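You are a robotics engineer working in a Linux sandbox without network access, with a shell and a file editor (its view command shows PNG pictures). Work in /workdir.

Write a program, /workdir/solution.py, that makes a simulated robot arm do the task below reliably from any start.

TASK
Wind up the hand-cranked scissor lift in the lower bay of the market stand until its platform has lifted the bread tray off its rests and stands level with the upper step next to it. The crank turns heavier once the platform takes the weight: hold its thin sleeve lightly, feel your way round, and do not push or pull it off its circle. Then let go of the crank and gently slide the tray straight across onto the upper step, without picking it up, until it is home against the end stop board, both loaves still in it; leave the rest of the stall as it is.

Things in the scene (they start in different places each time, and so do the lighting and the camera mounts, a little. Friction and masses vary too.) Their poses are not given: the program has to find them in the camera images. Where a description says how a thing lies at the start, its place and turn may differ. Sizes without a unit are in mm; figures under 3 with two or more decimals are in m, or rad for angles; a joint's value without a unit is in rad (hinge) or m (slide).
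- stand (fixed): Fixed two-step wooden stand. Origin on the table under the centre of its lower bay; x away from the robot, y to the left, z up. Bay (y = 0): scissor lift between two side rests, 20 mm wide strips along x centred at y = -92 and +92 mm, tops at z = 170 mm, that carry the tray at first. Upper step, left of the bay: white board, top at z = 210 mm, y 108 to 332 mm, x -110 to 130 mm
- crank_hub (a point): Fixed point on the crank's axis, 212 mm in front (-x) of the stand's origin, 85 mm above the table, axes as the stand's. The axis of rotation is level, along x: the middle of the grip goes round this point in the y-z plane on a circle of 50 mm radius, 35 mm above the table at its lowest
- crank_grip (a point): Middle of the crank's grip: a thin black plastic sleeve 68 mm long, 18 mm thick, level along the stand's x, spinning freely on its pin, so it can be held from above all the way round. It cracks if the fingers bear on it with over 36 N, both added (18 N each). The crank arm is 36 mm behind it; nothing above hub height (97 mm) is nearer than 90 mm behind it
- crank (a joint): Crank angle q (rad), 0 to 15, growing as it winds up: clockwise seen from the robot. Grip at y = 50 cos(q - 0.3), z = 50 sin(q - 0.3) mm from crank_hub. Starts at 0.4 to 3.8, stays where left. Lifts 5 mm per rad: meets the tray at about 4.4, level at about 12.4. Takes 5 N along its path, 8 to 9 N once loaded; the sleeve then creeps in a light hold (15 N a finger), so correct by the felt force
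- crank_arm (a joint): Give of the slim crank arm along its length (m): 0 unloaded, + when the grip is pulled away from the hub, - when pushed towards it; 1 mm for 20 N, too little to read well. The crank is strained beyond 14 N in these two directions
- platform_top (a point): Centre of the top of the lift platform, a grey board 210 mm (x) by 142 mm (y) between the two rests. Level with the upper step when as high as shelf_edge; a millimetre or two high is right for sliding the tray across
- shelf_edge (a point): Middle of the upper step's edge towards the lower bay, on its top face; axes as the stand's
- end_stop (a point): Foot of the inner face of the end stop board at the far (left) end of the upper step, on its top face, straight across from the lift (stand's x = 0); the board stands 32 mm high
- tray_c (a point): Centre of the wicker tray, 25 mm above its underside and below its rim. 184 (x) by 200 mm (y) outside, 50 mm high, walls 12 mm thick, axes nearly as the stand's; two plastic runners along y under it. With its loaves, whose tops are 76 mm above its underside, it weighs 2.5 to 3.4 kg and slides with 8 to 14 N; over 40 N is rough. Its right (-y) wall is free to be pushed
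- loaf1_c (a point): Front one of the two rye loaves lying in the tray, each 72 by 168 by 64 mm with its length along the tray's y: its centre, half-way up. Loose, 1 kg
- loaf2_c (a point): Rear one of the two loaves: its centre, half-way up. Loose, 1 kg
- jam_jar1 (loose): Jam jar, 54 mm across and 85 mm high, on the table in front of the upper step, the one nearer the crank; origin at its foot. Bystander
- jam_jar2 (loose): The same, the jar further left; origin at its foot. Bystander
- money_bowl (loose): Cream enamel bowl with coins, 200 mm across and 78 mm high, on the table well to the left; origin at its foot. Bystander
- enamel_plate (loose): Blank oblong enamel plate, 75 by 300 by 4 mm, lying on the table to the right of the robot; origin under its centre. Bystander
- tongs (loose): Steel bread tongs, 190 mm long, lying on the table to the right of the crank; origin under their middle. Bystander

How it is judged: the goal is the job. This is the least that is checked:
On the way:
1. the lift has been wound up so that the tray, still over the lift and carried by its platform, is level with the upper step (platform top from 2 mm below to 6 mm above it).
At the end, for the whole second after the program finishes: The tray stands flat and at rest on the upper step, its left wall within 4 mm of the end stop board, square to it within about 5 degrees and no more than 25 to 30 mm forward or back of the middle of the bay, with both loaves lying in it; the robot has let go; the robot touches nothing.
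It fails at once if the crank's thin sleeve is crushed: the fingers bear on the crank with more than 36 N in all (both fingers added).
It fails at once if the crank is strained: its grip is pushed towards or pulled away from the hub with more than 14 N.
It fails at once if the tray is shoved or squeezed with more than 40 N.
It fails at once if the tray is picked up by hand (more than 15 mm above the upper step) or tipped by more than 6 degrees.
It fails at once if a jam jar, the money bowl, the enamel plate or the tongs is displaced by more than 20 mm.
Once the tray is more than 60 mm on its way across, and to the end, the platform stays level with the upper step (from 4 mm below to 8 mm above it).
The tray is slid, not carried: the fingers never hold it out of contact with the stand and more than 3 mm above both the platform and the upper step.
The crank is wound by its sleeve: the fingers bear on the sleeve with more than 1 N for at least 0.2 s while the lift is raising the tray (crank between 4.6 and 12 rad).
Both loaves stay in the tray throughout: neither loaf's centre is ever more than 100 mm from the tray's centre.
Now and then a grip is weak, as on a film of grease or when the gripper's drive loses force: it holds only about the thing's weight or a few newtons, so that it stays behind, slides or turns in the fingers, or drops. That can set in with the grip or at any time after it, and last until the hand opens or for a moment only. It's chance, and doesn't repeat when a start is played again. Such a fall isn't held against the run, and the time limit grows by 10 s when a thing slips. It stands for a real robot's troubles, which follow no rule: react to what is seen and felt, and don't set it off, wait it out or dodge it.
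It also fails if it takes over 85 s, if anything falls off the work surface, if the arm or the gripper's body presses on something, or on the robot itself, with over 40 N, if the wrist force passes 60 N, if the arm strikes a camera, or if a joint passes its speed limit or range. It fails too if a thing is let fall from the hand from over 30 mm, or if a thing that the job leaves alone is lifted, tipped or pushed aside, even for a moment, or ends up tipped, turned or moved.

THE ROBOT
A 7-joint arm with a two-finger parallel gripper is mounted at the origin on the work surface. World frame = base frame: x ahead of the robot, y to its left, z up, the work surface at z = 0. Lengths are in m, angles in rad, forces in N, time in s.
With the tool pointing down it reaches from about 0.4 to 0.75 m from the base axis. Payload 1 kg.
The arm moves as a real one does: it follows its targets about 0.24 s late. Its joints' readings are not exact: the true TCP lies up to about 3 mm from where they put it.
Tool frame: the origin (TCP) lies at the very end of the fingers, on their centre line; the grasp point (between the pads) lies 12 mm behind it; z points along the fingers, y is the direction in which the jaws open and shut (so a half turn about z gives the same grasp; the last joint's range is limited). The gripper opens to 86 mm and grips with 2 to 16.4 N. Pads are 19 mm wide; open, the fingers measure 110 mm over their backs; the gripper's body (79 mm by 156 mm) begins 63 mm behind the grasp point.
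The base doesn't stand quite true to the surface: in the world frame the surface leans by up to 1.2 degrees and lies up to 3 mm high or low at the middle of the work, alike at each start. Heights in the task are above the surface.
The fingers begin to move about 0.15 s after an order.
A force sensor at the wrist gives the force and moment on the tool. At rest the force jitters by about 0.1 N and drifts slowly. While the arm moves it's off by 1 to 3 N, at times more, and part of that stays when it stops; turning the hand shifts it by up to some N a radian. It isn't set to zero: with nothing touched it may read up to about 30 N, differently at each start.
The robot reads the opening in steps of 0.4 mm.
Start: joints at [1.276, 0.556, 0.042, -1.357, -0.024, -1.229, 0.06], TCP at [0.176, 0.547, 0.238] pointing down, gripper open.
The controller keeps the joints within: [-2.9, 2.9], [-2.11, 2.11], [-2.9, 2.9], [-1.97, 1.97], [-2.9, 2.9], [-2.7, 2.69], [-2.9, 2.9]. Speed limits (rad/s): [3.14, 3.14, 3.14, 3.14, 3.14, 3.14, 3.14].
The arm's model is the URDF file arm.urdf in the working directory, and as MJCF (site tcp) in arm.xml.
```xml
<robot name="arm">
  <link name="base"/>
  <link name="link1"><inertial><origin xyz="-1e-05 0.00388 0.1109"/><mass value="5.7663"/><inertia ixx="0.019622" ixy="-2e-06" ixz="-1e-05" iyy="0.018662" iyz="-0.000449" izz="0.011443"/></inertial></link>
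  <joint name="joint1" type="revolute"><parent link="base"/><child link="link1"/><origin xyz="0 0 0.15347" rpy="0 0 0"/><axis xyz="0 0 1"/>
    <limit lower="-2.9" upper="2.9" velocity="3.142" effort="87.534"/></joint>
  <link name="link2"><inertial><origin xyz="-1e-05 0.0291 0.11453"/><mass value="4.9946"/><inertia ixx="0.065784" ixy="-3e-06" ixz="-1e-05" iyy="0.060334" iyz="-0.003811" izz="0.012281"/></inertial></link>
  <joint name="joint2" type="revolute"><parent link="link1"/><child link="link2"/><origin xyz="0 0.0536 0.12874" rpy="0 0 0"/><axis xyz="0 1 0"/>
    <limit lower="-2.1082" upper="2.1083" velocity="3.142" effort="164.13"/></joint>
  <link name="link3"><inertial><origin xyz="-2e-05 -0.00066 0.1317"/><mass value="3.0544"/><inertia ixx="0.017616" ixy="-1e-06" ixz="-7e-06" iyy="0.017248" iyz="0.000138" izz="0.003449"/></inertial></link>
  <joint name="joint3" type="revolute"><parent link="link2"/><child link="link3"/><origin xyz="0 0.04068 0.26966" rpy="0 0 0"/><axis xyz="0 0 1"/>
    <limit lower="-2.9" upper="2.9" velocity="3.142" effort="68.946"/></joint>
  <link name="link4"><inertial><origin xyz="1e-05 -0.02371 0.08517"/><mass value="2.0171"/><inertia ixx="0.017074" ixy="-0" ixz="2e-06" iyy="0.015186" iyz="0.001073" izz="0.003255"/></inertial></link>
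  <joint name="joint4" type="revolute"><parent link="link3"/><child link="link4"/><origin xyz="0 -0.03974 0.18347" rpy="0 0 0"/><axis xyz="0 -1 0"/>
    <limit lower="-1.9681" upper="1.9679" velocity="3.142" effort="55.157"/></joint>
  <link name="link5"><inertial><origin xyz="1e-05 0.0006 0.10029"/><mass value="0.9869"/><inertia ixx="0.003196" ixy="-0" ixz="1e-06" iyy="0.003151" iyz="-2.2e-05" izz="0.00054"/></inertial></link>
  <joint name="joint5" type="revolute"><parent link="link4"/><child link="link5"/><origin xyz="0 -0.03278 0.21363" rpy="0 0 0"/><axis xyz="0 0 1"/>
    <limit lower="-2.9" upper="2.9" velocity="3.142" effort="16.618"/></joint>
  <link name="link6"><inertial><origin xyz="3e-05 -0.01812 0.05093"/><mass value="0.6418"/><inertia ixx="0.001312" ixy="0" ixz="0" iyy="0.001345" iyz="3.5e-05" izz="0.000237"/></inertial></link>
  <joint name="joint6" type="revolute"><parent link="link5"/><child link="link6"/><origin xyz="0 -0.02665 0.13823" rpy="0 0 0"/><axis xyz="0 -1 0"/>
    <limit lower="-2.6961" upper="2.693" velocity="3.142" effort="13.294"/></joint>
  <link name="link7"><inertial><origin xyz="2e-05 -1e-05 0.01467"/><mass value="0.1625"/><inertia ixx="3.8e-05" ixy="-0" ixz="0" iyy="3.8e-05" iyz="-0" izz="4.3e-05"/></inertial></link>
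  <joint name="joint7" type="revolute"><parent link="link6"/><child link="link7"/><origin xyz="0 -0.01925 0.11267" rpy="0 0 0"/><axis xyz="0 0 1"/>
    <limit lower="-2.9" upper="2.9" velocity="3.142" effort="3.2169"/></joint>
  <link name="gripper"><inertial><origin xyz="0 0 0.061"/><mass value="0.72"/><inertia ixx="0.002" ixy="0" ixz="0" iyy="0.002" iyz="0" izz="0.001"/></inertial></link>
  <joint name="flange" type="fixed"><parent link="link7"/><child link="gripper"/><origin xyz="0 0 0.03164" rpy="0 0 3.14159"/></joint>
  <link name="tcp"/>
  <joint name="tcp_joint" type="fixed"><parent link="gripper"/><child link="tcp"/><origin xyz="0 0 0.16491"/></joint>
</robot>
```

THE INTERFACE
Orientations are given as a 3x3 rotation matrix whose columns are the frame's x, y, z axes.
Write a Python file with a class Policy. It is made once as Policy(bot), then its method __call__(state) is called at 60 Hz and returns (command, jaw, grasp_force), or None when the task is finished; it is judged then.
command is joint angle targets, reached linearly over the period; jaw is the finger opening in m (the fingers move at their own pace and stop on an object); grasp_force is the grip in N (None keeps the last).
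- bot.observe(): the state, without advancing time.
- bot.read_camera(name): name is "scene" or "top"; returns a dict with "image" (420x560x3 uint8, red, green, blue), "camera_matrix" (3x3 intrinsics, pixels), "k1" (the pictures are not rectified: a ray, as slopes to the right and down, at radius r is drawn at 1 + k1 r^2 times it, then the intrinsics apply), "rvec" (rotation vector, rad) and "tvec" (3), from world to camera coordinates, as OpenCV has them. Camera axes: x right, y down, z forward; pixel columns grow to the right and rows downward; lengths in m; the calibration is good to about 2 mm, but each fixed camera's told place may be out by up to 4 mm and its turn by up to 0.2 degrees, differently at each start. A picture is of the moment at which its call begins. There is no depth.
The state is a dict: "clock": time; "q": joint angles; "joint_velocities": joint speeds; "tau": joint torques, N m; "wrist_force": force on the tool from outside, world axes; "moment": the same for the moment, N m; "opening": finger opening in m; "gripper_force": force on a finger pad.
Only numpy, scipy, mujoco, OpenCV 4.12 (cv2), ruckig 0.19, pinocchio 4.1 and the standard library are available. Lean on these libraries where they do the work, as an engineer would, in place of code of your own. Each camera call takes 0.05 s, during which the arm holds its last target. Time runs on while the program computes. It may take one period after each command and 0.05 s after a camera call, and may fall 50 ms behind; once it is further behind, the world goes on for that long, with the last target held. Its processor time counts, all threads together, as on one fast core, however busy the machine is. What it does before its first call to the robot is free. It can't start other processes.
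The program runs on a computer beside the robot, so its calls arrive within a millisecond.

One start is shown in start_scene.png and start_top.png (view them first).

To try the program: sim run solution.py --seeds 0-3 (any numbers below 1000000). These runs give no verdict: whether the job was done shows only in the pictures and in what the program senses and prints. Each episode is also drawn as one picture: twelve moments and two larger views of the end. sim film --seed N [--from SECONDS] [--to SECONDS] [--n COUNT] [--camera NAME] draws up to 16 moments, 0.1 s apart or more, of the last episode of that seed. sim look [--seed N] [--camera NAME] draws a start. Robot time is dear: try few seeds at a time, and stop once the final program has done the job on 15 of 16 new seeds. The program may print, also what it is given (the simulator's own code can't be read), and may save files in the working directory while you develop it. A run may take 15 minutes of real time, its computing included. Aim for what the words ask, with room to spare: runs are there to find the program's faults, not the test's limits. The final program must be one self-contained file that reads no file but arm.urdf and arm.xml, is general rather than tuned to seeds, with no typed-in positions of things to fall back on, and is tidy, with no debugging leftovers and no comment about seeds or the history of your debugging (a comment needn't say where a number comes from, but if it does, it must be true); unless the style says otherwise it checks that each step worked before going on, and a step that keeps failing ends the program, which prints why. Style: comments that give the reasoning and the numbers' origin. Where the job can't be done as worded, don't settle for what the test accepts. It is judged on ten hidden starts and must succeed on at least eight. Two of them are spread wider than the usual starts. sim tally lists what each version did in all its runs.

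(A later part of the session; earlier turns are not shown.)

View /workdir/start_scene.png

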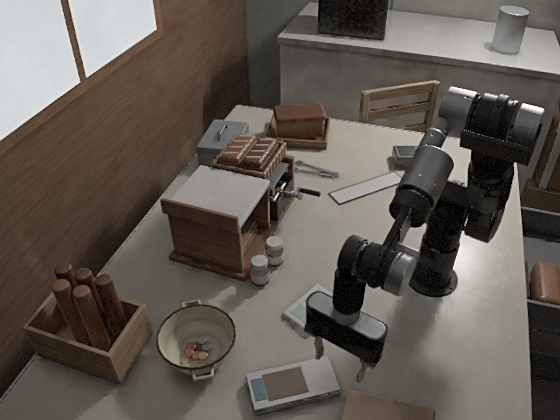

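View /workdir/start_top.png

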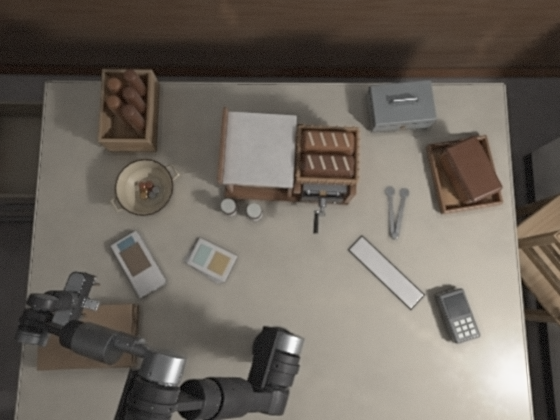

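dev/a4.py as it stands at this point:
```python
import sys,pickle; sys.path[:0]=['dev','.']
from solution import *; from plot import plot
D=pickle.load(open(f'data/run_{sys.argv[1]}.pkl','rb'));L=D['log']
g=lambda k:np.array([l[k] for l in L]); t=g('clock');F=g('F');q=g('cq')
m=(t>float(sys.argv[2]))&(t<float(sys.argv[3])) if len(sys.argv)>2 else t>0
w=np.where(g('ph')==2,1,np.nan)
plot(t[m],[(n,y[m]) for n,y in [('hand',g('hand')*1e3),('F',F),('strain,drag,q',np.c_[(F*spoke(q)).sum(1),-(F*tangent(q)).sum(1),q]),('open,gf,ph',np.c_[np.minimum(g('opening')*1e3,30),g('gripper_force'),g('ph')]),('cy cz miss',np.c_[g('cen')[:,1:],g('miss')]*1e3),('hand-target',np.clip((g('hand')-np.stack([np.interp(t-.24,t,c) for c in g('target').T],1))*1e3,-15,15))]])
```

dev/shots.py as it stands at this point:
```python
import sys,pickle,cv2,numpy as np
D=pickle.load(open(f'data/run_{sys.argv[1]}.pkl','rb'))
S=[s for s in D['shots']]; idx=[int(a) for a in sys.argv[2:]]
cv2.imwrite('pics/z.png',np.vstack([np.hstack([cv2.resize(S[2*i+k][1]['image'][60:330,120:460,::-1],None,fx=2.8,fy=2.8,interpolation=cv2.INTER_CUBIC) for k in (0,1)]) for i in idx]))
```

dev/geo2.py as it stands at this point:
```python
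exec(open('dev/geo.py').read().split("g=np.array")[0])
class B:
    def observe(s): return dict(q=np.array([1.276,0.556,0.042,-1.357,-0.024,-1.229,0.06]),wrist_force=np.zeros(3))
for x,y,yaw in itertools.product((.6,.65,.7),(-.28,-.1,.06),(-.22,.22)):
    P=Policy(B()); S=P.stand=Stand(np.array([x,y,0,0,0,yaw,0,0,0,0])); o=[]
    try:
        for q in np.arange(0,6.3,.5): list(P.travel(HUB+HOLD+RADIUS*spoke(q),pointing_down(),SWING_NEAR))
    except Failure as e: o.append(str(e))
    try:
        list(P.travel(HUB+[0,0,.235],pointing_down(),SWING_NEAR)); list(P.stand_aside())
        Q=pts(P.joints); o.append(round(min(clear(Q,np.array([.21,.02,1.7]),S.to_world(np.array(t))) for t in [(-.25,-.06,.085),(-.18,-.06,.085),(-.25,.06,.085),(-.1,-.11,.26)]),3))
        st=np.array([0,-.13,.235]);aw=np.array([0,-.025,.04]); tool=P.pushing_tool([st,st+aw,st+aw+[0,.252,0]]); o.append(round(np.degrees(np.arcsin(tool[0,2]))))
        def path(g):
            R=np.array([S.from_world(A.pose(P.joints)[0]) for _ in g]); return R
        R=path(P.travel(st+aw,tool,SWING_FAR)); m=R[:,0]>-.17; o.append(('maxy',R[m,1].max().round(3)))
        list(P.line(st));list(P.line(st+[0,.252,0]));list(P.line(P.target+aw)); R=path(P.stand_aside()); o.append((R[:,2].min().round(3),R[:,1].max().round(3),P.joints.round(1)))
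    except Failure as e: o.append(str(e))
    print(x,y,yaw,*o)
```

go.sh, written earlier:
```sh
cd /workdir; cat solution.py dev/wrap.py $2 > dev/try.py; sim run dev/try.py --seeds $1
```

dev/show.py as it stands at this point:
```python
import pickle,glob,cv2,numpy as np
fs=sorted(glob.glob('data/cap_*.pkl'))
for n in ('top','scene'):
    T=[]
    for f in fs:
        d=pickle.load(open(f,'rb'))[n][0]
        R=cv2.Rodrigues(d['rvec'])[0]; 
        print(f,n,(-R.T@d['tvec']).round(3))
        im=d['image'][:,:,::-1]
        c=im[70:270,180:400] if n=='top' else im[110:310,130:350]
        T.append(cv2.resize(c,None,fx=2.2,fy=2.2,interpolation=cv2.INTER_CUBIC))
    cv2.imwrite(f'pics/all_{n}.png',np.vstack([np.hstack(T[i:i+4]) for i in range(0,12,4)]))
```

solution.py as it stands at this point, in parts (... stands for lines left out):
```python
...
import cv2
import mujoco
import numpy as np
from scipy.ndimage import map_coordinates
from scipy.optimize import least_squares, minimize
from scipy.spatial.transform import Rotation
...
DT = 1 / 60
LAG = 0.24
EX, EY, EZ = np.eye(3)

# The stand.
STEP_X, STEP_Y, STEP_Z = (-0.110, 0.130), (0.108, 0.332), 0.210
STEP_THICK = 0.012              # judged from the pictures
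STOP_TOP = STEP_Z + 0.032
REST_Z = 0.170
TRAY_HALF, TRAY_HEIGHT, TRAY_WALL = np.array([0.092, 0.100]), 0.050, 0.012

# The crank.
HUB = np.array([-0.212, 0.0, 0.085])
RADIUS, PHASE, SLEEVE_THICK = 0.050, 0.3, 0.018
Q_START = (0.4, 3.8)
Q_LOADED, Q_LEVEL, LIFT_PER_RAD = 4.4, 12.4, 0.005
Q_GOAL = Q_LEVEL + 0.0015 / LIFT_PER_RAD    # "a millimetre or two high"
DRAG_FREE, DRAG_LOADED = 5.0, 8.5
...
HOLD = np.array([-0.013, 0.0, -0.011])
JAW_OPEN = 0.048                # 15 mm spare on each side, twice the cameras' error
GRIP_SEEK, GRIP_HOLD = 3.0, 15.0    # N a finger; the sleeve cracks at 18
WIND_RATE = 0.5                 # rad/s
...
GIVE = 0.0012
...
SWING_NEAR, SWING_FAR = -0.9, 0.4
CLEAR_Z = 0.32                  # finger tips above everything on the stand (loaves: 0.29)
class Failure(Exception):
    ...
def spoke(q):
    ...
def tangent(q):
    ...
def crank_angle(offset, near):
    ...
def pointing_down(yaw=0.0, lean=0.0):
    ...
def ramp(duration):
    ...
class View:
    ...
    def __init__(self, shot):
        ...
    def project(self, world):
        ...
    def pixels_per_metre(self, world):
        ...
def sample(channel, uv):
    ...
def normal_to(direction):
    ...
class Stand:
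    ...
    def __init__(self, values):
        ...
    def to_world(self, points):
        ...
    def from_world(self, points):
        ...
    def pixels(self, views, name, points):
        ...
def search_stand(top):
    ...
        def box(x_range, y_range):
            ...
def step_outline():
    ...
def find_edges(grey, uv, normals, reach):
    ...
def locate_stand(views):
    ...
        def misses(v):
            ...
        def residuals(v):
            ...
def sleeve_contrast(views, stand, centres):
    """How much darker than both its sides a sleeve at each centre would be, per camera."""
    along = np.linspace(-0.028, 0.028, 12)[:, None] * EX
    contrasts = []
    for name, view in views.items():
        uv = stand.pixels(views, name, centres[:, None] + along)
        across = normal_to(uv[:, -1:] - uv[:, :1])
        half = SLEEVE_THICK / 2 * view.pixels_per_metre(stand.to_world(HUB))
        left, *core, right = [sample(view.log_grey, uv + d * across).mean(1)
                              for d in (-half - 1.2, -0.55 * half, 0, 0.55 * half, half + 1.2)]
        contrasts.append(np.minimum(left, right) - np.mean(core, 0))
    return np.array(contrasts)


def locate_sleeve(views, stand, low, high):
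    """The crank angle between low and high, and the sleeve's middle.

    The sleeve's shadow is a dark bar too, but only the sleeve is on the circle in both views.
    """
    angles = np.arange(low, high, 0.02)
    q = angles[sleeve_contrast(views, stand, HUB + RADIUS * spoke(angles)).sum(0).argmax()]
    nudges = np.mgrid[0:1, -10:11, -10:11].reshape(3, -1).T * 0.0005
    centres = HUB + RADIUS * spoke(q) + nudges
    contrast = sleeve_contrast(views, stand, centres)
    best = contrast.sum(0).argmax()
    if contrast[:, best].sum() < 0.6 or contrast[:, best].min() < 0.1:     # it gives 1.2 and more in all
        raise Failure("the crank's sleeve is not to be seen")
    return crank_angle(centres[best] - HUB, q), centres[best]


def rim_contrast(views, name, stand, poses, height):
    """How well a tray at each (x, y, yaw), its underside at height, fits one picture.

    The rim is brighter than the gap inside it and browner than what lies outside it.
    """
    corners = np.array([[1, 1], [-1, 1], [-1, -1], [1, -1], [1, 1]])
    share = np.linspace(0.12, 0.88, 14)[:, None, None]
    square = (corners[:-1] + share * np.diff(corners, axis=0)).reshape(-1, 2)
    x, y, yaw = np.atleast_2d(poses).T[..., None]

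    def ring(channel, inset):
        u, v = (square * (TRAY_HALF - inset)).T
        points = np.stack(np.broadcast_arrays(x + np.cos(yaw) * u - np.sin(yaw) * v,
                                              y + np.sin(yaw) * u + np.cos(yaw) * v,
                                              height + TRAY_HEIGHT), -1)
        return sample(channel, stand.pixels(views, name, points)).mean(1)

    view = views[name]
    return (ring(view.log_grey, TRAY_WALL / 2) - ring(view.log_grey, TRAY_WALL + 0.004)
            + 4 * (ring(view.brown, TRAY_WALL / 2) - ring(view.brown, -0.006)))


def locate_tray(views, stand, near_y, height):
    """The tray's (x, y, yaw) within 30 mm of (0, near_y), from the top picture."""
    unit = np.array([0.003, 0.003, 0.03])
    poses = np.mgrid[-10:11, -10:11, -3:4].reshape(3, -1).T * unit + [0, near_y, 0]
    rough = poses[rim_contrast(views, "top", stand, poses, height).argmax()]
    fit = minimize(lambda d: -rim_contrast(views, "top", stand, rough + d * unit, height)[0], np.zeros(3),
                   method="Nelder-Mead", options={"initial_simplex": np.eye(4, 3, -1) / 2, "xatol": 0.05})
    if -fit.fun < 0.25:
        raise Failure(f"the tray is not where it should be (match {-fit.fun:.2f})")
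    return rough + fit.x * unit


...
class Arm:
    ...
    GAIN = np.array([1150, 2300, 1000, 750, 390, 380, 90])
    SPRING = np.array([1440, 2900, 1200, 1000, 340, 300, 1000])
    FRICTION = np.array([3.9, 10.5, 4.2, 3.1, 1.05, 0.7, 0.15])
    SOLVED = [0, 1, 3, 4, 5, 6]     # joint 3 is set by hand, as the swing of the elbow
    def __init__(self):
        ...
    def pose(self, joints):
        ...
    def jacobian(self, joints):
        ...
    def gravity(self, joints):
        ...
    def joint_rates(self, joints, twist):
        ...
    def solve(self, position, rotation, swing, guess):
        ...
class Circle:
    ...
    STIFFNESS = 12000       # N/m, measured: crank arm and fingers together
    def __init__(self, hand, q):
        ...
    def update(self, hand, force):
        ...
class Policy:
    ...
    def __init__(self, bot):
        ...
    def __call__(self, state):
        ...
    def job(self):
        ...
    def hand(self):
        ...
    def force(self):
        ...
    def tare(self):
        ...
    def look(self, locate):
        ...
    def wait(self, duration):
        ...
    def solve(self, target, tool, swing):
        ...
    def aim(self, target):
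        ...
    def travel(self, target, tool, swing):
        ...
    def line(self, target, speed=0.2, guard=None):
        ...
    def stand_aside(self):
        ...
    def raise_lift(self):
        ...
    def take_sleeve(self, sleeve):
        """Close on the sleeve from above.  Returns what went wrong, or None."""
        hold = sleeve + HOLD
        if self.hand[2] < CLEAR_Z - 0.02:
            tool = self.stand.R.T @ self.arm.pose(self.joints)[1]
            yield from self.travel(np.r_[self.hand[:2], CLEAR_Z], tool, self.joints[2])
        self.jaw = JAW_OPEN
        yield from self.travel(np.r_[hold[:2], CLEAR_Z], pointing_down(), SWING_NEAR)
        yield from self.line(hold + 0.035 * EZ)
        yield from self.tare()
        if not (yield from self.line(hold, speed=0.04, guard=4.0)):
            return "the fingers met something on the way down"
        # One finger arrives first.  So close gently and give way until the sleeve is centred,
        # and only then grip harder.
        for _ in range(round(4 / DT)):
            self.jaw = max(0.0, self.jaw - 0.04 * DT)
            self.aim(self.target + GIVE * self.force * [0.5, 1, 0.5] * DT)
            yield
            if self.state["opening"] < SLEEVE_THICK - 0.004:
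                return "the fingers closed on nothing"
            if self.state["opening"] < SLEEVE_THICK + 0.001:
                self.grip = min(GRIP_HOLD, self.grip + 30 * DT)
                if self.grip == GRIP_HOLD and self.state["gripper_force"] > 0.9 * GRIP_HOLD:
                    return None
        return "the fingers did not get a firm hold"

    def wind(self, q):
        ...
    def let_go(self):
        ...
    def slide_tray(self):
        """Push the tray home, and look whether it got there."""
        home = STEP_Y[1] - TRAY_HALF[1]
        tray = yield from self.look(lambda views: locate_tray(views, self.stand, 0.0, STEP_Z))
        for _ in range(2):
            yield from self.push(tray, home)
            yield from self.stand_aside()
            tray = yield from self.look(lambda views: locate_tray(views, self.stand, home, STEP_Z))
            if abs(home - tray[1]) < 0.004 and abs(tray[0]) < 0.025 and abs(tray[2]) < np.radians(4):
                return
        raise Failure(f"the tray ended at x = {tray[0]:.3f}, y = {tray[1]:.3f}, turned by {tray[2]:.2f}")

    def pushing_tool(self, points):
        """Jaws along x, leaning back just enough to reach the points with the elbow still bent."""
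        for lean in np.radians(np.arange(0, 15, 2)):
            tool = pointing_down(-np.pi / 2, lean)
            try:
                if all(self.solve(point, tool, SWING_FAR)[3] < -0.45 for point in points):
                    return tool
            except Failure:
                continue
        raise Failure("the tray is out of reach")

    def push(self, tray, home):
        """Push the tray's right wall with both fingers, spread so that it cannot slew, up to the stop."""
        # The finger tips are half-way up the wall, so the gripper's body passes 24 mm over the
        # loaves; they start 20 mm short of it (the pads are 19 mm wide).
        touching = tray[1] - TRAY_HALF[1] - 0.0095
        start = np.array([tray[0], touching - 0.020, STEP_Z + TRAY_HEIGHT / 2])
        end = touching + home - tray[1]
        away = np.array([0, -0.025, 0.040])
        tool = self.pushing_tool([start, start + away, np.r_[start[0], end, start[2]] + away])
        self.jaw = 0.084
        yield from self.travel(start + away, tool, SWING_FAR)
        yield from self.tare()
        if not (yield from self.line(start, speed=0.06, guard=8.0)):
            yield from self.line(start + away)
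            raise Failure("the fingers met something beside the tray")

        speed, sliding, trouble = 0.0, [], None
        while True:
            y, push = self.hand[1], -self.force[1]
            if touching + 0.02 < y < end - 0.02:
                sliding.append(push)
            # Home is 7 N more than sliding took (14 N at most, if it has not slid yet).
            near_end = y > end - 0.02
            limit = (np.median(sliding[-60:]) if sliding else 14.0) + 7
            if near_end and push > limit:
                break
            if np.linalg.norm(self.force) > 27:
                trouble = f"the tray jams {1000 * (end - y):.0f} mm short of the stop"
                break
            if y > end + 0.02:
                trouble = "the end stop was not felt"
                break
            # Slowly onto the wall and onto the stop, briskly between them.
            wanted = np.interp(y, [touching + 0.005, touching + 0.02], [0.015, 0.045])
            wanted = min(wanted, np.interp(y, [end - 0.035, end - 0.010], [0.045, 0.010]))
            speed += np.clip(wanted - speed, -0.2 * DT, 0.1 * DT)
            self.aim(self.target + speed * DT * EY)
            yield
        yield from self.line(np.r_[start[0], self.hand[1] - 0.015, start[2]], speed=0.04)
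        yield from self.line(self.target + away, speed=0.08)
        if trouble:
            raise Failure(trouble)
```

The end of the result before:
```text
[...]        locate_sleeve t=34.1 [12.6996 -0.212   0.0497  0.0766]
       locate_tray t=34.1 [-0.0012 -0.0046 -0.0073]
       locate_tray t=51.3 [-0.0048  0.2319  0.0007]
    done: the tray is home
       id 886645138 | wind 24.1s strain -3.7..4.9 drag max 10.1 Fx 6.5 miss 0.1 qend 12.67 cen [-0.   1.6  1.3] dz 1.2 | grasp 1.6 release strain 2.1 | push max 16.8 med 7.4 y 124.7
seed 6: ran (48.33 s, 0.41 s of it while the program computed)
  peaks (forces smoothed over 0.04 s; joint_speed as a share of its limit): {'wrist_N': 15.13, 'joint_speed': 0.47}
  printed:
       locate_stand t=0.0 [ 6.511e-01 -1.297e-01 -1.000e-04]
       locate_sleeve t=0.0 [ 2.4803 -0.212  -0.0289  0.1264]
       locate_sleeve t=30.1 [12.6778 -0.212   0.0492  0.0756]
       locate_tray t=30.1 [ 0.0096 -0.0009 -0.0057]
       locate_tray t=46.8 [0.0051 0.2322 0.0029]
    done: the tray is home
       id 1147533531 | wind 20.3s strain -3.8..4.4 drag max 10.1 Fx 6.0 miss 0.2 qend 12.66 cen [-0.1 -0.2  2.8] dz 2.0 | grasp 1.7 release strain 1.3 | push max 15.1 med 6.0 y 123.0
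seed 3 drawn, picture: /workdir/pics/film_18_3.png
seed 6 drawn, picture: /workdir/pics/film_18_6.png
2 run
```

```bash
cd /workdir; python dev/a4.py 1147533531 26 50; python dev/shots.py 1147533531 3 4; sim film --seed 6 --from 32 --to 46 --n 12
```

View /workdir/pics/p.png

View /workdir/pics/z.png

View /workdir/pics/film_18_6.png

```text
picture: /workdir/pics/part_0_6.png
```

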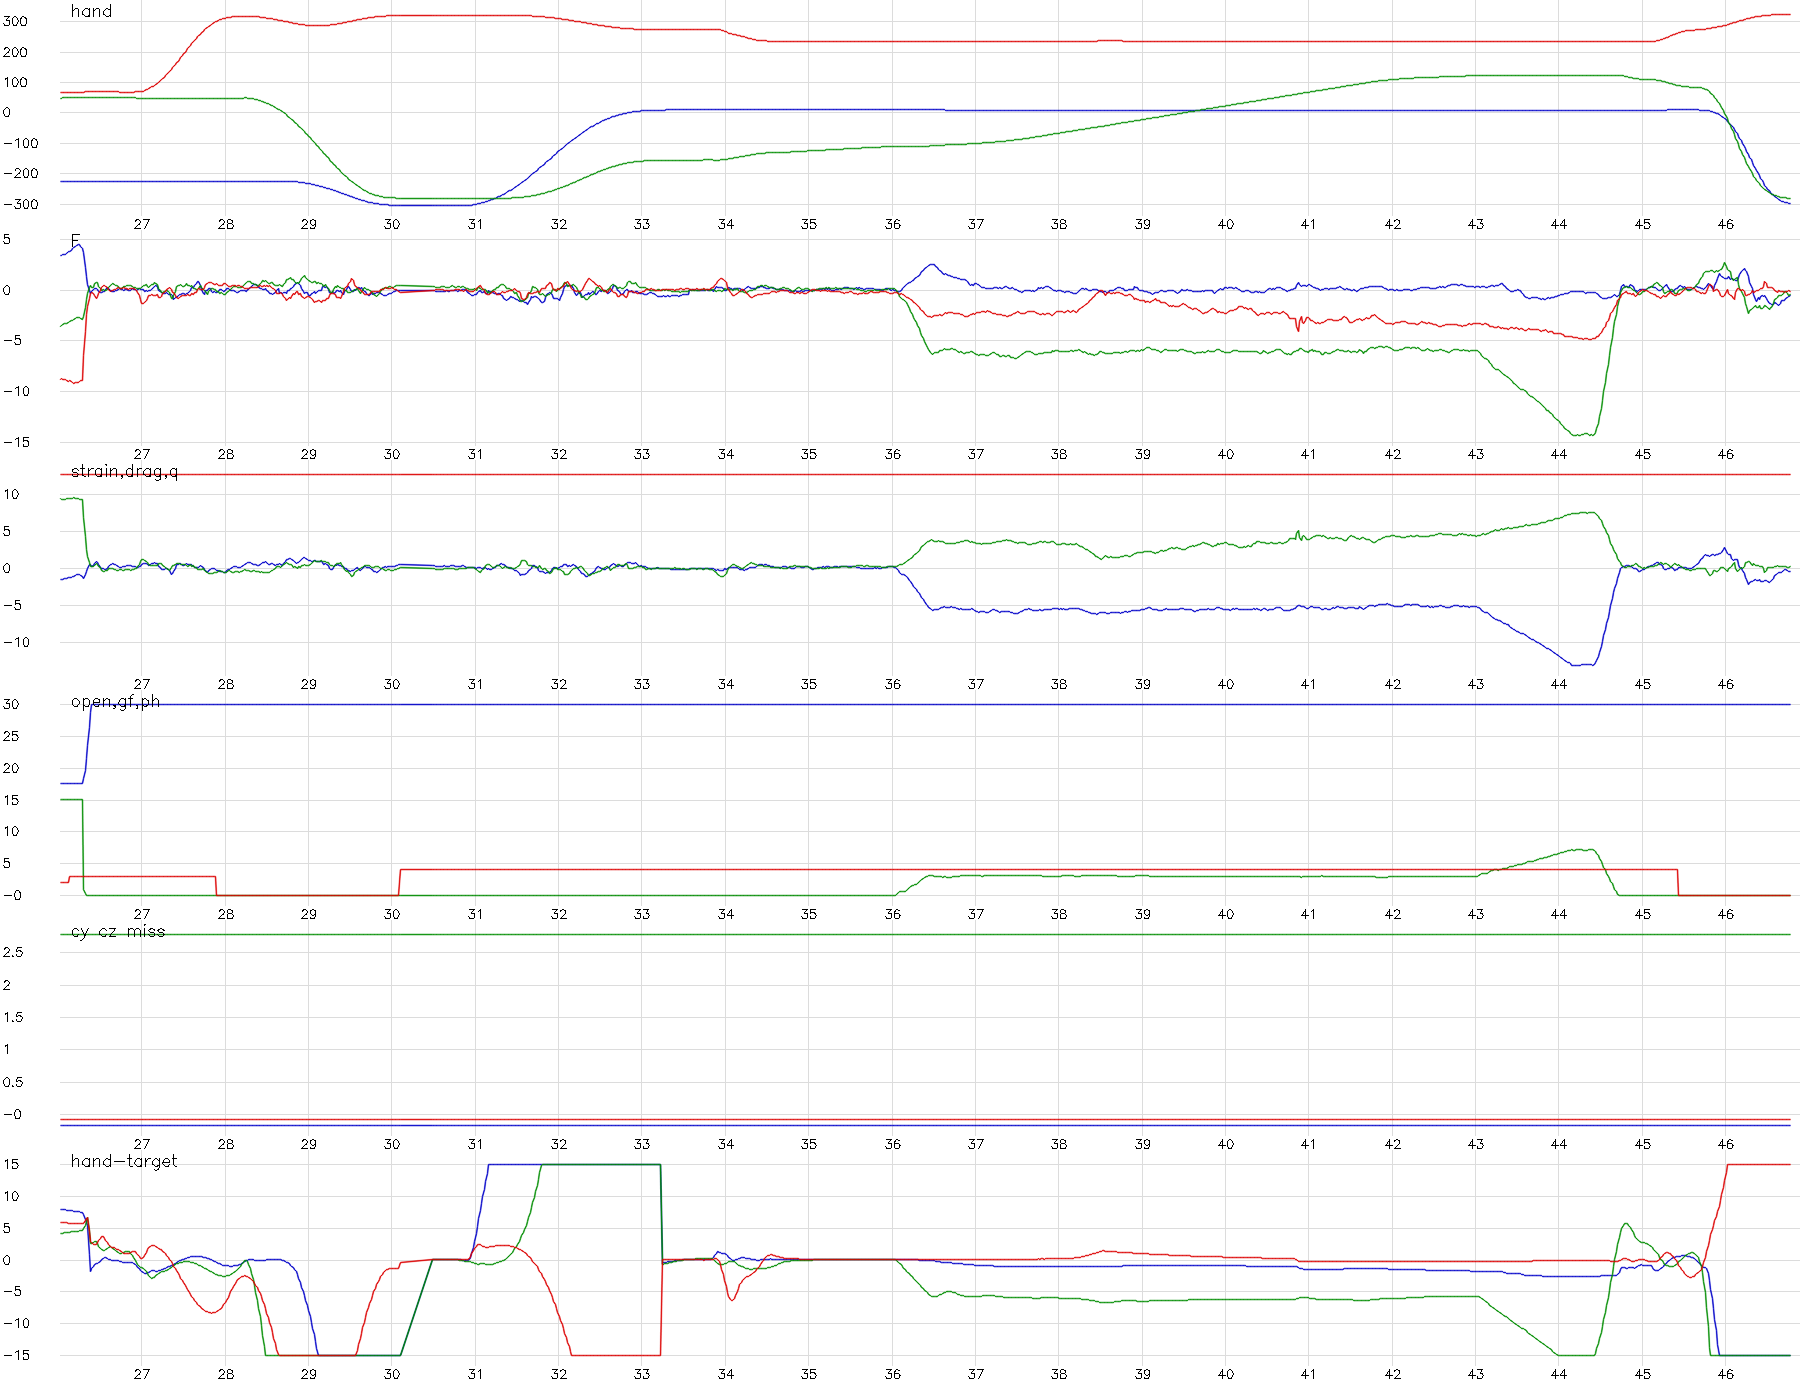

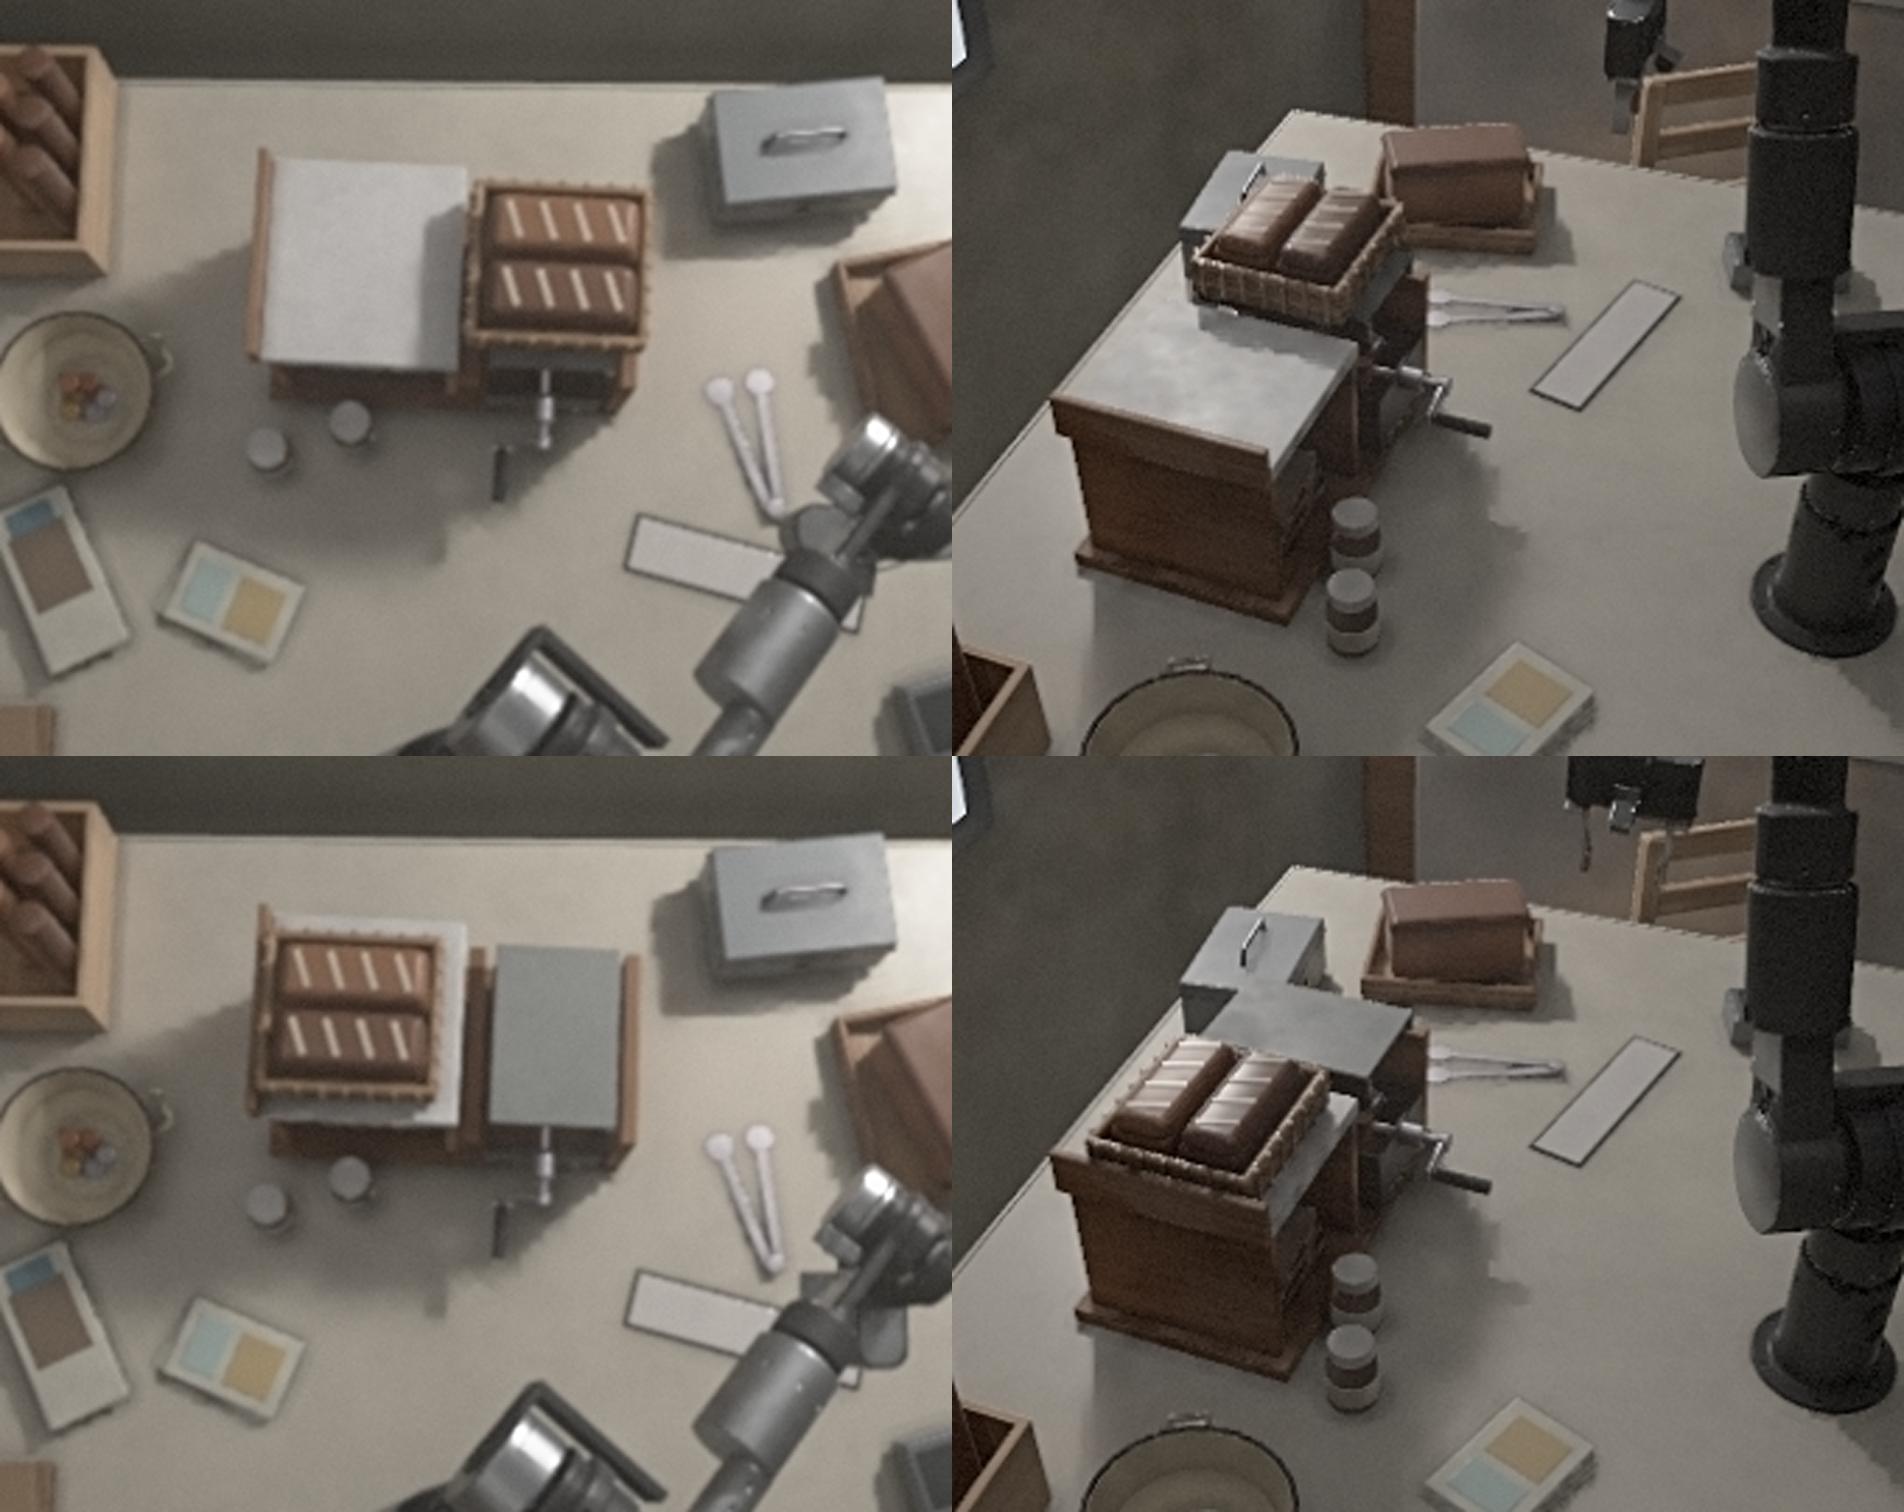

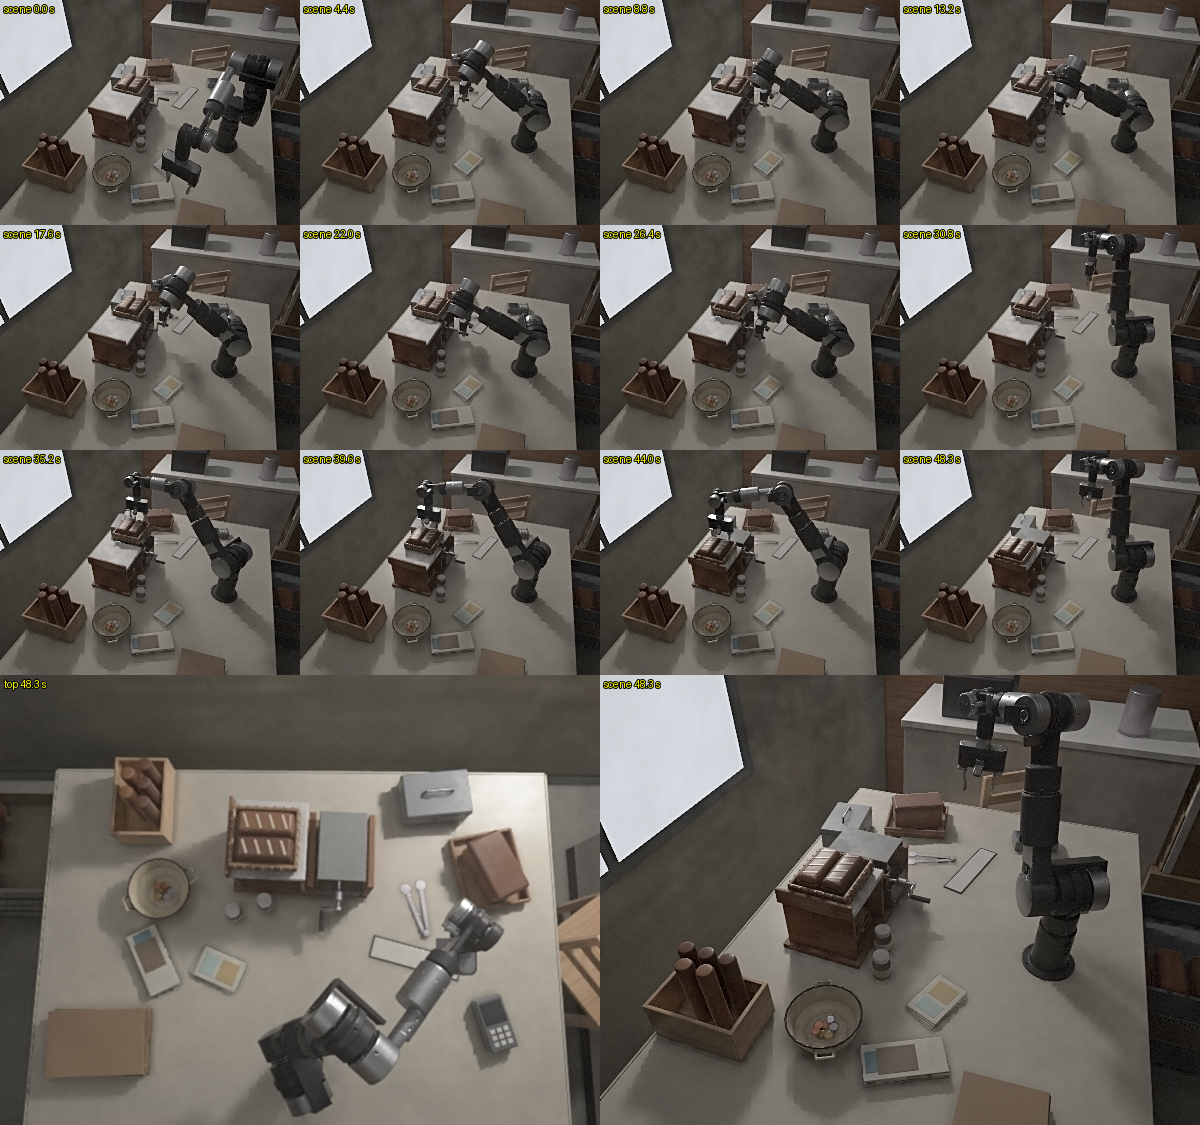

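```bash
cd /workdir; cat > dev/tv2.py <<'E'
import sys,pickle,glob; sys.path[:0]=['.']
from solution import *
np.set_printoptions(precision=3,suppress=True,linewidth=200)
def rep(views,S,y,h):
    t=locate_tray(views,S,y,h); hs=h+np.arange(-.04,.04,.001)
    c=np.array([rim_contrast(views,'scene',S,t,z)[0] for z in hs]); k=c.argmax()
    return 'tray %s %.2f  h %.1f c %.2f second %.2f'%(t*[1e3,1e3,57.3],rim_contrast(views,'top',S,t,h)[0],hs[k]*1e3,c[k],c[abs(hs-hs[k])>.01].max())
for f in sorted(glob.glob('data/cap_*.pkl')):
    D=pickle.load(open(f,'rb')); views={n:View(D[n][0]) for n in ('top','scene')}
    S=locate_stand(views); q,c=locate_sleeve(views,S,.2,4)
    print(f[9:14],'q %.2f r %.1f'%(q,np.linalg.norm(c-HUB)*1e3),sleeve_contrast(views,S,c[None]).ravel(),rep(views,S,0,REST_Z))
for f in sorted(glob.glob('data/run_*.pkl')):
    D=pickle.load(open(f,'rb')); sh=D['shots']; V=lambda i:{n:View(r) for n,r in sh[i:][:2]}
    S=locate_stand(V(0))
    try: print(f[9:14],rep(V(-4),S,0,STEP_Z),'|',rep(V(-2),S,.232,STEP_Z))
    except Failure as e: print(f,e)
E
python dev/tv2.py
```

```text
11475 q 2.47 r 50.9 [0.519 1.057] tray [ 9.501 -0.05  -0.342] 0.59  h 145.0 c 0.54 second 0.23
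21543 q 2.20 r 53.0 [0.802 1.353] tray [-4.322 -0.504 -1.88 ] 0.72  h 169.0 c 0.54 second 0.32
25299 q 0.54 r 54.1 [0.548 0.712] tray [6.703 1.788 0.071] 0.83  h 147.0 c 0.37 second 0.19
25323 q 1.13 r 52.2 [0.598 0.934] tray [1.505 0.571 0.218] 0.80  h 168.0 c 0.50 second 0.18
25993 q 3.44 r 46.9 [0.581 0.911] tray [ 7.067 -0.63  -0.84 ] 0.71  h 169.0 c 0.44 second 0.22
28551 q 1.16 r 52.9 [0.542 0.714] tray [ 3.156 -1.903  0.262] 0.72  h 168.0 c 0.39 second 0.18
29575 q 2.89 r 49.7 [0.722 1.112] tray [ 0.125  0.837 -0.171] 0.66  h 171.0 c 0.62 second 0.46
30471 q 2.68 r 50.0 [0.636 0.943] tray [ 3.534 -0.576 -1.172] 0.74  h 169.0 c 0.47 second 0.21
36037 q 1.35 r 52.0 [0.826 1.355] tray [5.815 2.213 0.61 ] 0.72  h 170.0 c 0.54 second 0.40
36893 q 1.55 r 52.8 [0.687 1.403] tray [ 3.815  0.396 -1.267] 0.73  h 168.0 c 0.58 second 0.27
42547 q 3.67 r 47.3 [0.719 1.327] tray [-1.625  1.352 -0.722] 0.70  h 169.0 c 0.57 second 0.28
88664 q 0.44 r 51.1 [0.756 1.48 ] tray [-1.185 -3.111 -0.107] 0.68  h 167.0 c 0.54 second 0.37
11475 tray [ 9.618 -0.949 -0.327] 0.61  h 211.0 c 0.25 second 0.25 | tray [  5.11  232.209   0.165] 0.63  h 208.0 c 0.44 second 0.30
88664 tray [-1.214 -4.638 -0.417] 0.72  h 209.0 c 0.51 second 0.25 | tray [ -4.846 231.877   0.042] 0.74  h 209.0 c 0.51 second 0.24
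```

```bash
cd /workdir; python - <<'E'
s=open('solution.py').read()
def rep(a,b,n=1):
    global s
    assert s.count(a)==n,a
    s=s.replace(a,b)
rep('def rim_contrast(views, name, stand, poses, height):','def rim_contrast(views, stand, poses):')
rep("its underside at height, fits one picture.","level with the step, fits the top picture.")
rep("height + TRAY_HEIGHT), -1)","STEP_Z + TRAY_HEIGHT), -1)")
rep("stand.pixels(views, name, points)).mean(1)\n\n    view = views[name]",'stand.pixels(views, "top", points)).mean(1)\n\n    view = views["top"]')
rep("def locate_tray(views, stand, near_y, height):","def locate_tray(views, stand, near_y):")
rep("The tray's (x, y, yaw) within 30 mm of (0, near_y), from the top picture.","The raised tray's (x, y, yaw), within 30 mm of (0, near_y).")
rep('rim_contrast(views, "top", stand, poses, height)','rim_contrast(views, stand, poses)')
rep('rim_contrast(views, "top", stand, rough + d * unit, height)','rim_contrast(views, stand, rough + d * unit)')
rep("if -fit.fun < 0.25:","if -fit.fun < 0.3:      # the tray scores about 0.6 to 0.8")
rep(", 0.0, STEP_Z))",", 0.0))"); rep(", home, STEP_Z))",", home))")
rep("REST_Z = 0.170\n","")
rep('''centre would be, per camera."""''','''centre would be, in both views together."""''')
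rep("    contrasts = []\n","    contrast = 0\n")
rep('''        contrasts.append(np.minimum(left, right) - np.mean(core, 0))
    return np.array(contrasts)''','''        contrast += np.minimum(left, right) - np.mean(core, 0)
    return contrast''')
rep("spoke(angles)).sum(0).argmax()","spoke(angles)).argmax()")
rep('''    best = contrast.sum(0).argmax()
    if contrast[:, best].sum() < 0.6 or contrast[:, best].min() < 0.1:     # it gives 1.2 and more in all
        raise Failure("the crank's sleeve is not to be seen")
    return crank_angle(centres[best] - HUB, q), centres[best]''','''    if contrast.max() < 0.6:    # the sleeve scores about 1.2 to 2.2
        raise Failure("the crank's sleeve is not to be seen")
    centre = centres[contrast.argmax()]
    return crank_angle(centre - HUB, q), centre''')
rep("away = np.array([0, -0.025, 0.040])","away = np.array([-0.030, -0.020, 0.030])    # the way in and out; towards the base, to save reach")
rep("[3] < -0.45","[3] < -0.35")
rep("range(round(4 / DT))","range(round(3 / DT))")
rep('''            self.aim(self.target + speed * DT * EY)
''','''            # Give way up and down while pushing, or the fingers' friction would lift the wall.
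            give = 0.5 * GIVE * self.force[2] * EZ if push > 3 else 0
            self.aim(self.target + (speed * EY + give) * DT)
''')
rep("np.r_[start[0], self.hand[1] - 0.015, start[2]]","np.r_[start[0], self.hand[1] - 0.015, self.target[2]]")
open('solution.py','w').write(s)
E
python dev/geo2.py | cut -c1-60 | grep -v " 0 ("
cat > dev/inj.py <<'E'

_todo=[2.9,6.5,10.9]; _weak=[False]
def INJECT_IN(s,st):
    if _weak[0]:
        st=dict(st,gripper_force=15.0)
    return st
def INJECT(s,r,c):
    if s.ph==2 and _todo and c.q>_todo[0]:
        print('   inject at',round(c.q,2),'t',round(s.state['clock'],2)); _todo.pop(0); _weak[0]=True
    if _weak[0] and r[1]>.03: _weak[0]=False; print('   opened t',round(s.state['clock'],2))
    return (r[0],r[1],2.0) if _weak[0] else r
E
sh dev/go.sh 7 dev/inj.py
```

```text
0.6 -0.28 0.22 0.211 8 ('maxy', np.float64(-0.155)) (np.floa
0.65 -0.28 -0.22 0.187 2 ('maxy', np.float64(-0.155)) (np.fl
0.65 -0.28 0.22 0.222 the tray is out of reach
0.7 -0.28 -0.22 0.201 10 ('maxy', np.float64(-0.155)) (np.fl
0.7 -0.28 0.22 0.234 the tray is out of reach
0.7 -0.1 0.22 0.189 8 ('maxy', np.float64(-0.155)) (np.float
seed 7: ran (81.66 s, 0.62 s of it while the program computed)
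  peaks (forces smoothed over 0.04 s; joint_speed as a share of its limit): {'wrist_N': 14.33, 'joint_speed': 0.47}
  printed:
       locate_stand t=0.0 [ 6.282e-01 -8.620e-02 -5.000e-04]
       locate_sleeve t=0.0 [ 1.1271 -0.212   0.0348  0.1229]
       inject at 2.91 t 9.9
    letting go at 3.0 rad: the sleeve slid in the fingers
       opened t 10.05
       locate_sleeve t=13.7 [ 2.9087 -0.212  -0.0425  0.1101]
       inject at 6.51 t 26.48
    letting go at 6.6 rad: the sleeve slid in the fingers
       opened t 26.57
       locate_sleeve t=30.6 [ 6.5536 -0.212   0.0509  0.0835]
       inject at 10.9 t 45.5
    letting go at 10.9 rad: the grip gave way
       opened t 45.52
       locate_sleeve t=49.5 [10.9467 -0.212  -0.0166  0.0395]
       locate_sleeve t=63.5 [12.7209 -0.212   0.0504  0.0776]
       locate_tray t=63.5 [ 0.0019 -0.0004  0.0218]
       locate_tray t=79.9 [-0.0007  0.2319  0.0055]
    done: the tray is home
       id 2532395747 | wind 24.6s strain -7.9..5.2 drag max 9.7 Fx 6.7 miss 1.8 qend 12.66 cen [ 0.1 -0.1  1.6] dz 2.6 | grasp 1.7 release strain 2.9 | push max 14.5 med 6.3 y 123.1
seed 7 drawn, picture: /workdir/pics/film_19_7.png
1 run
```

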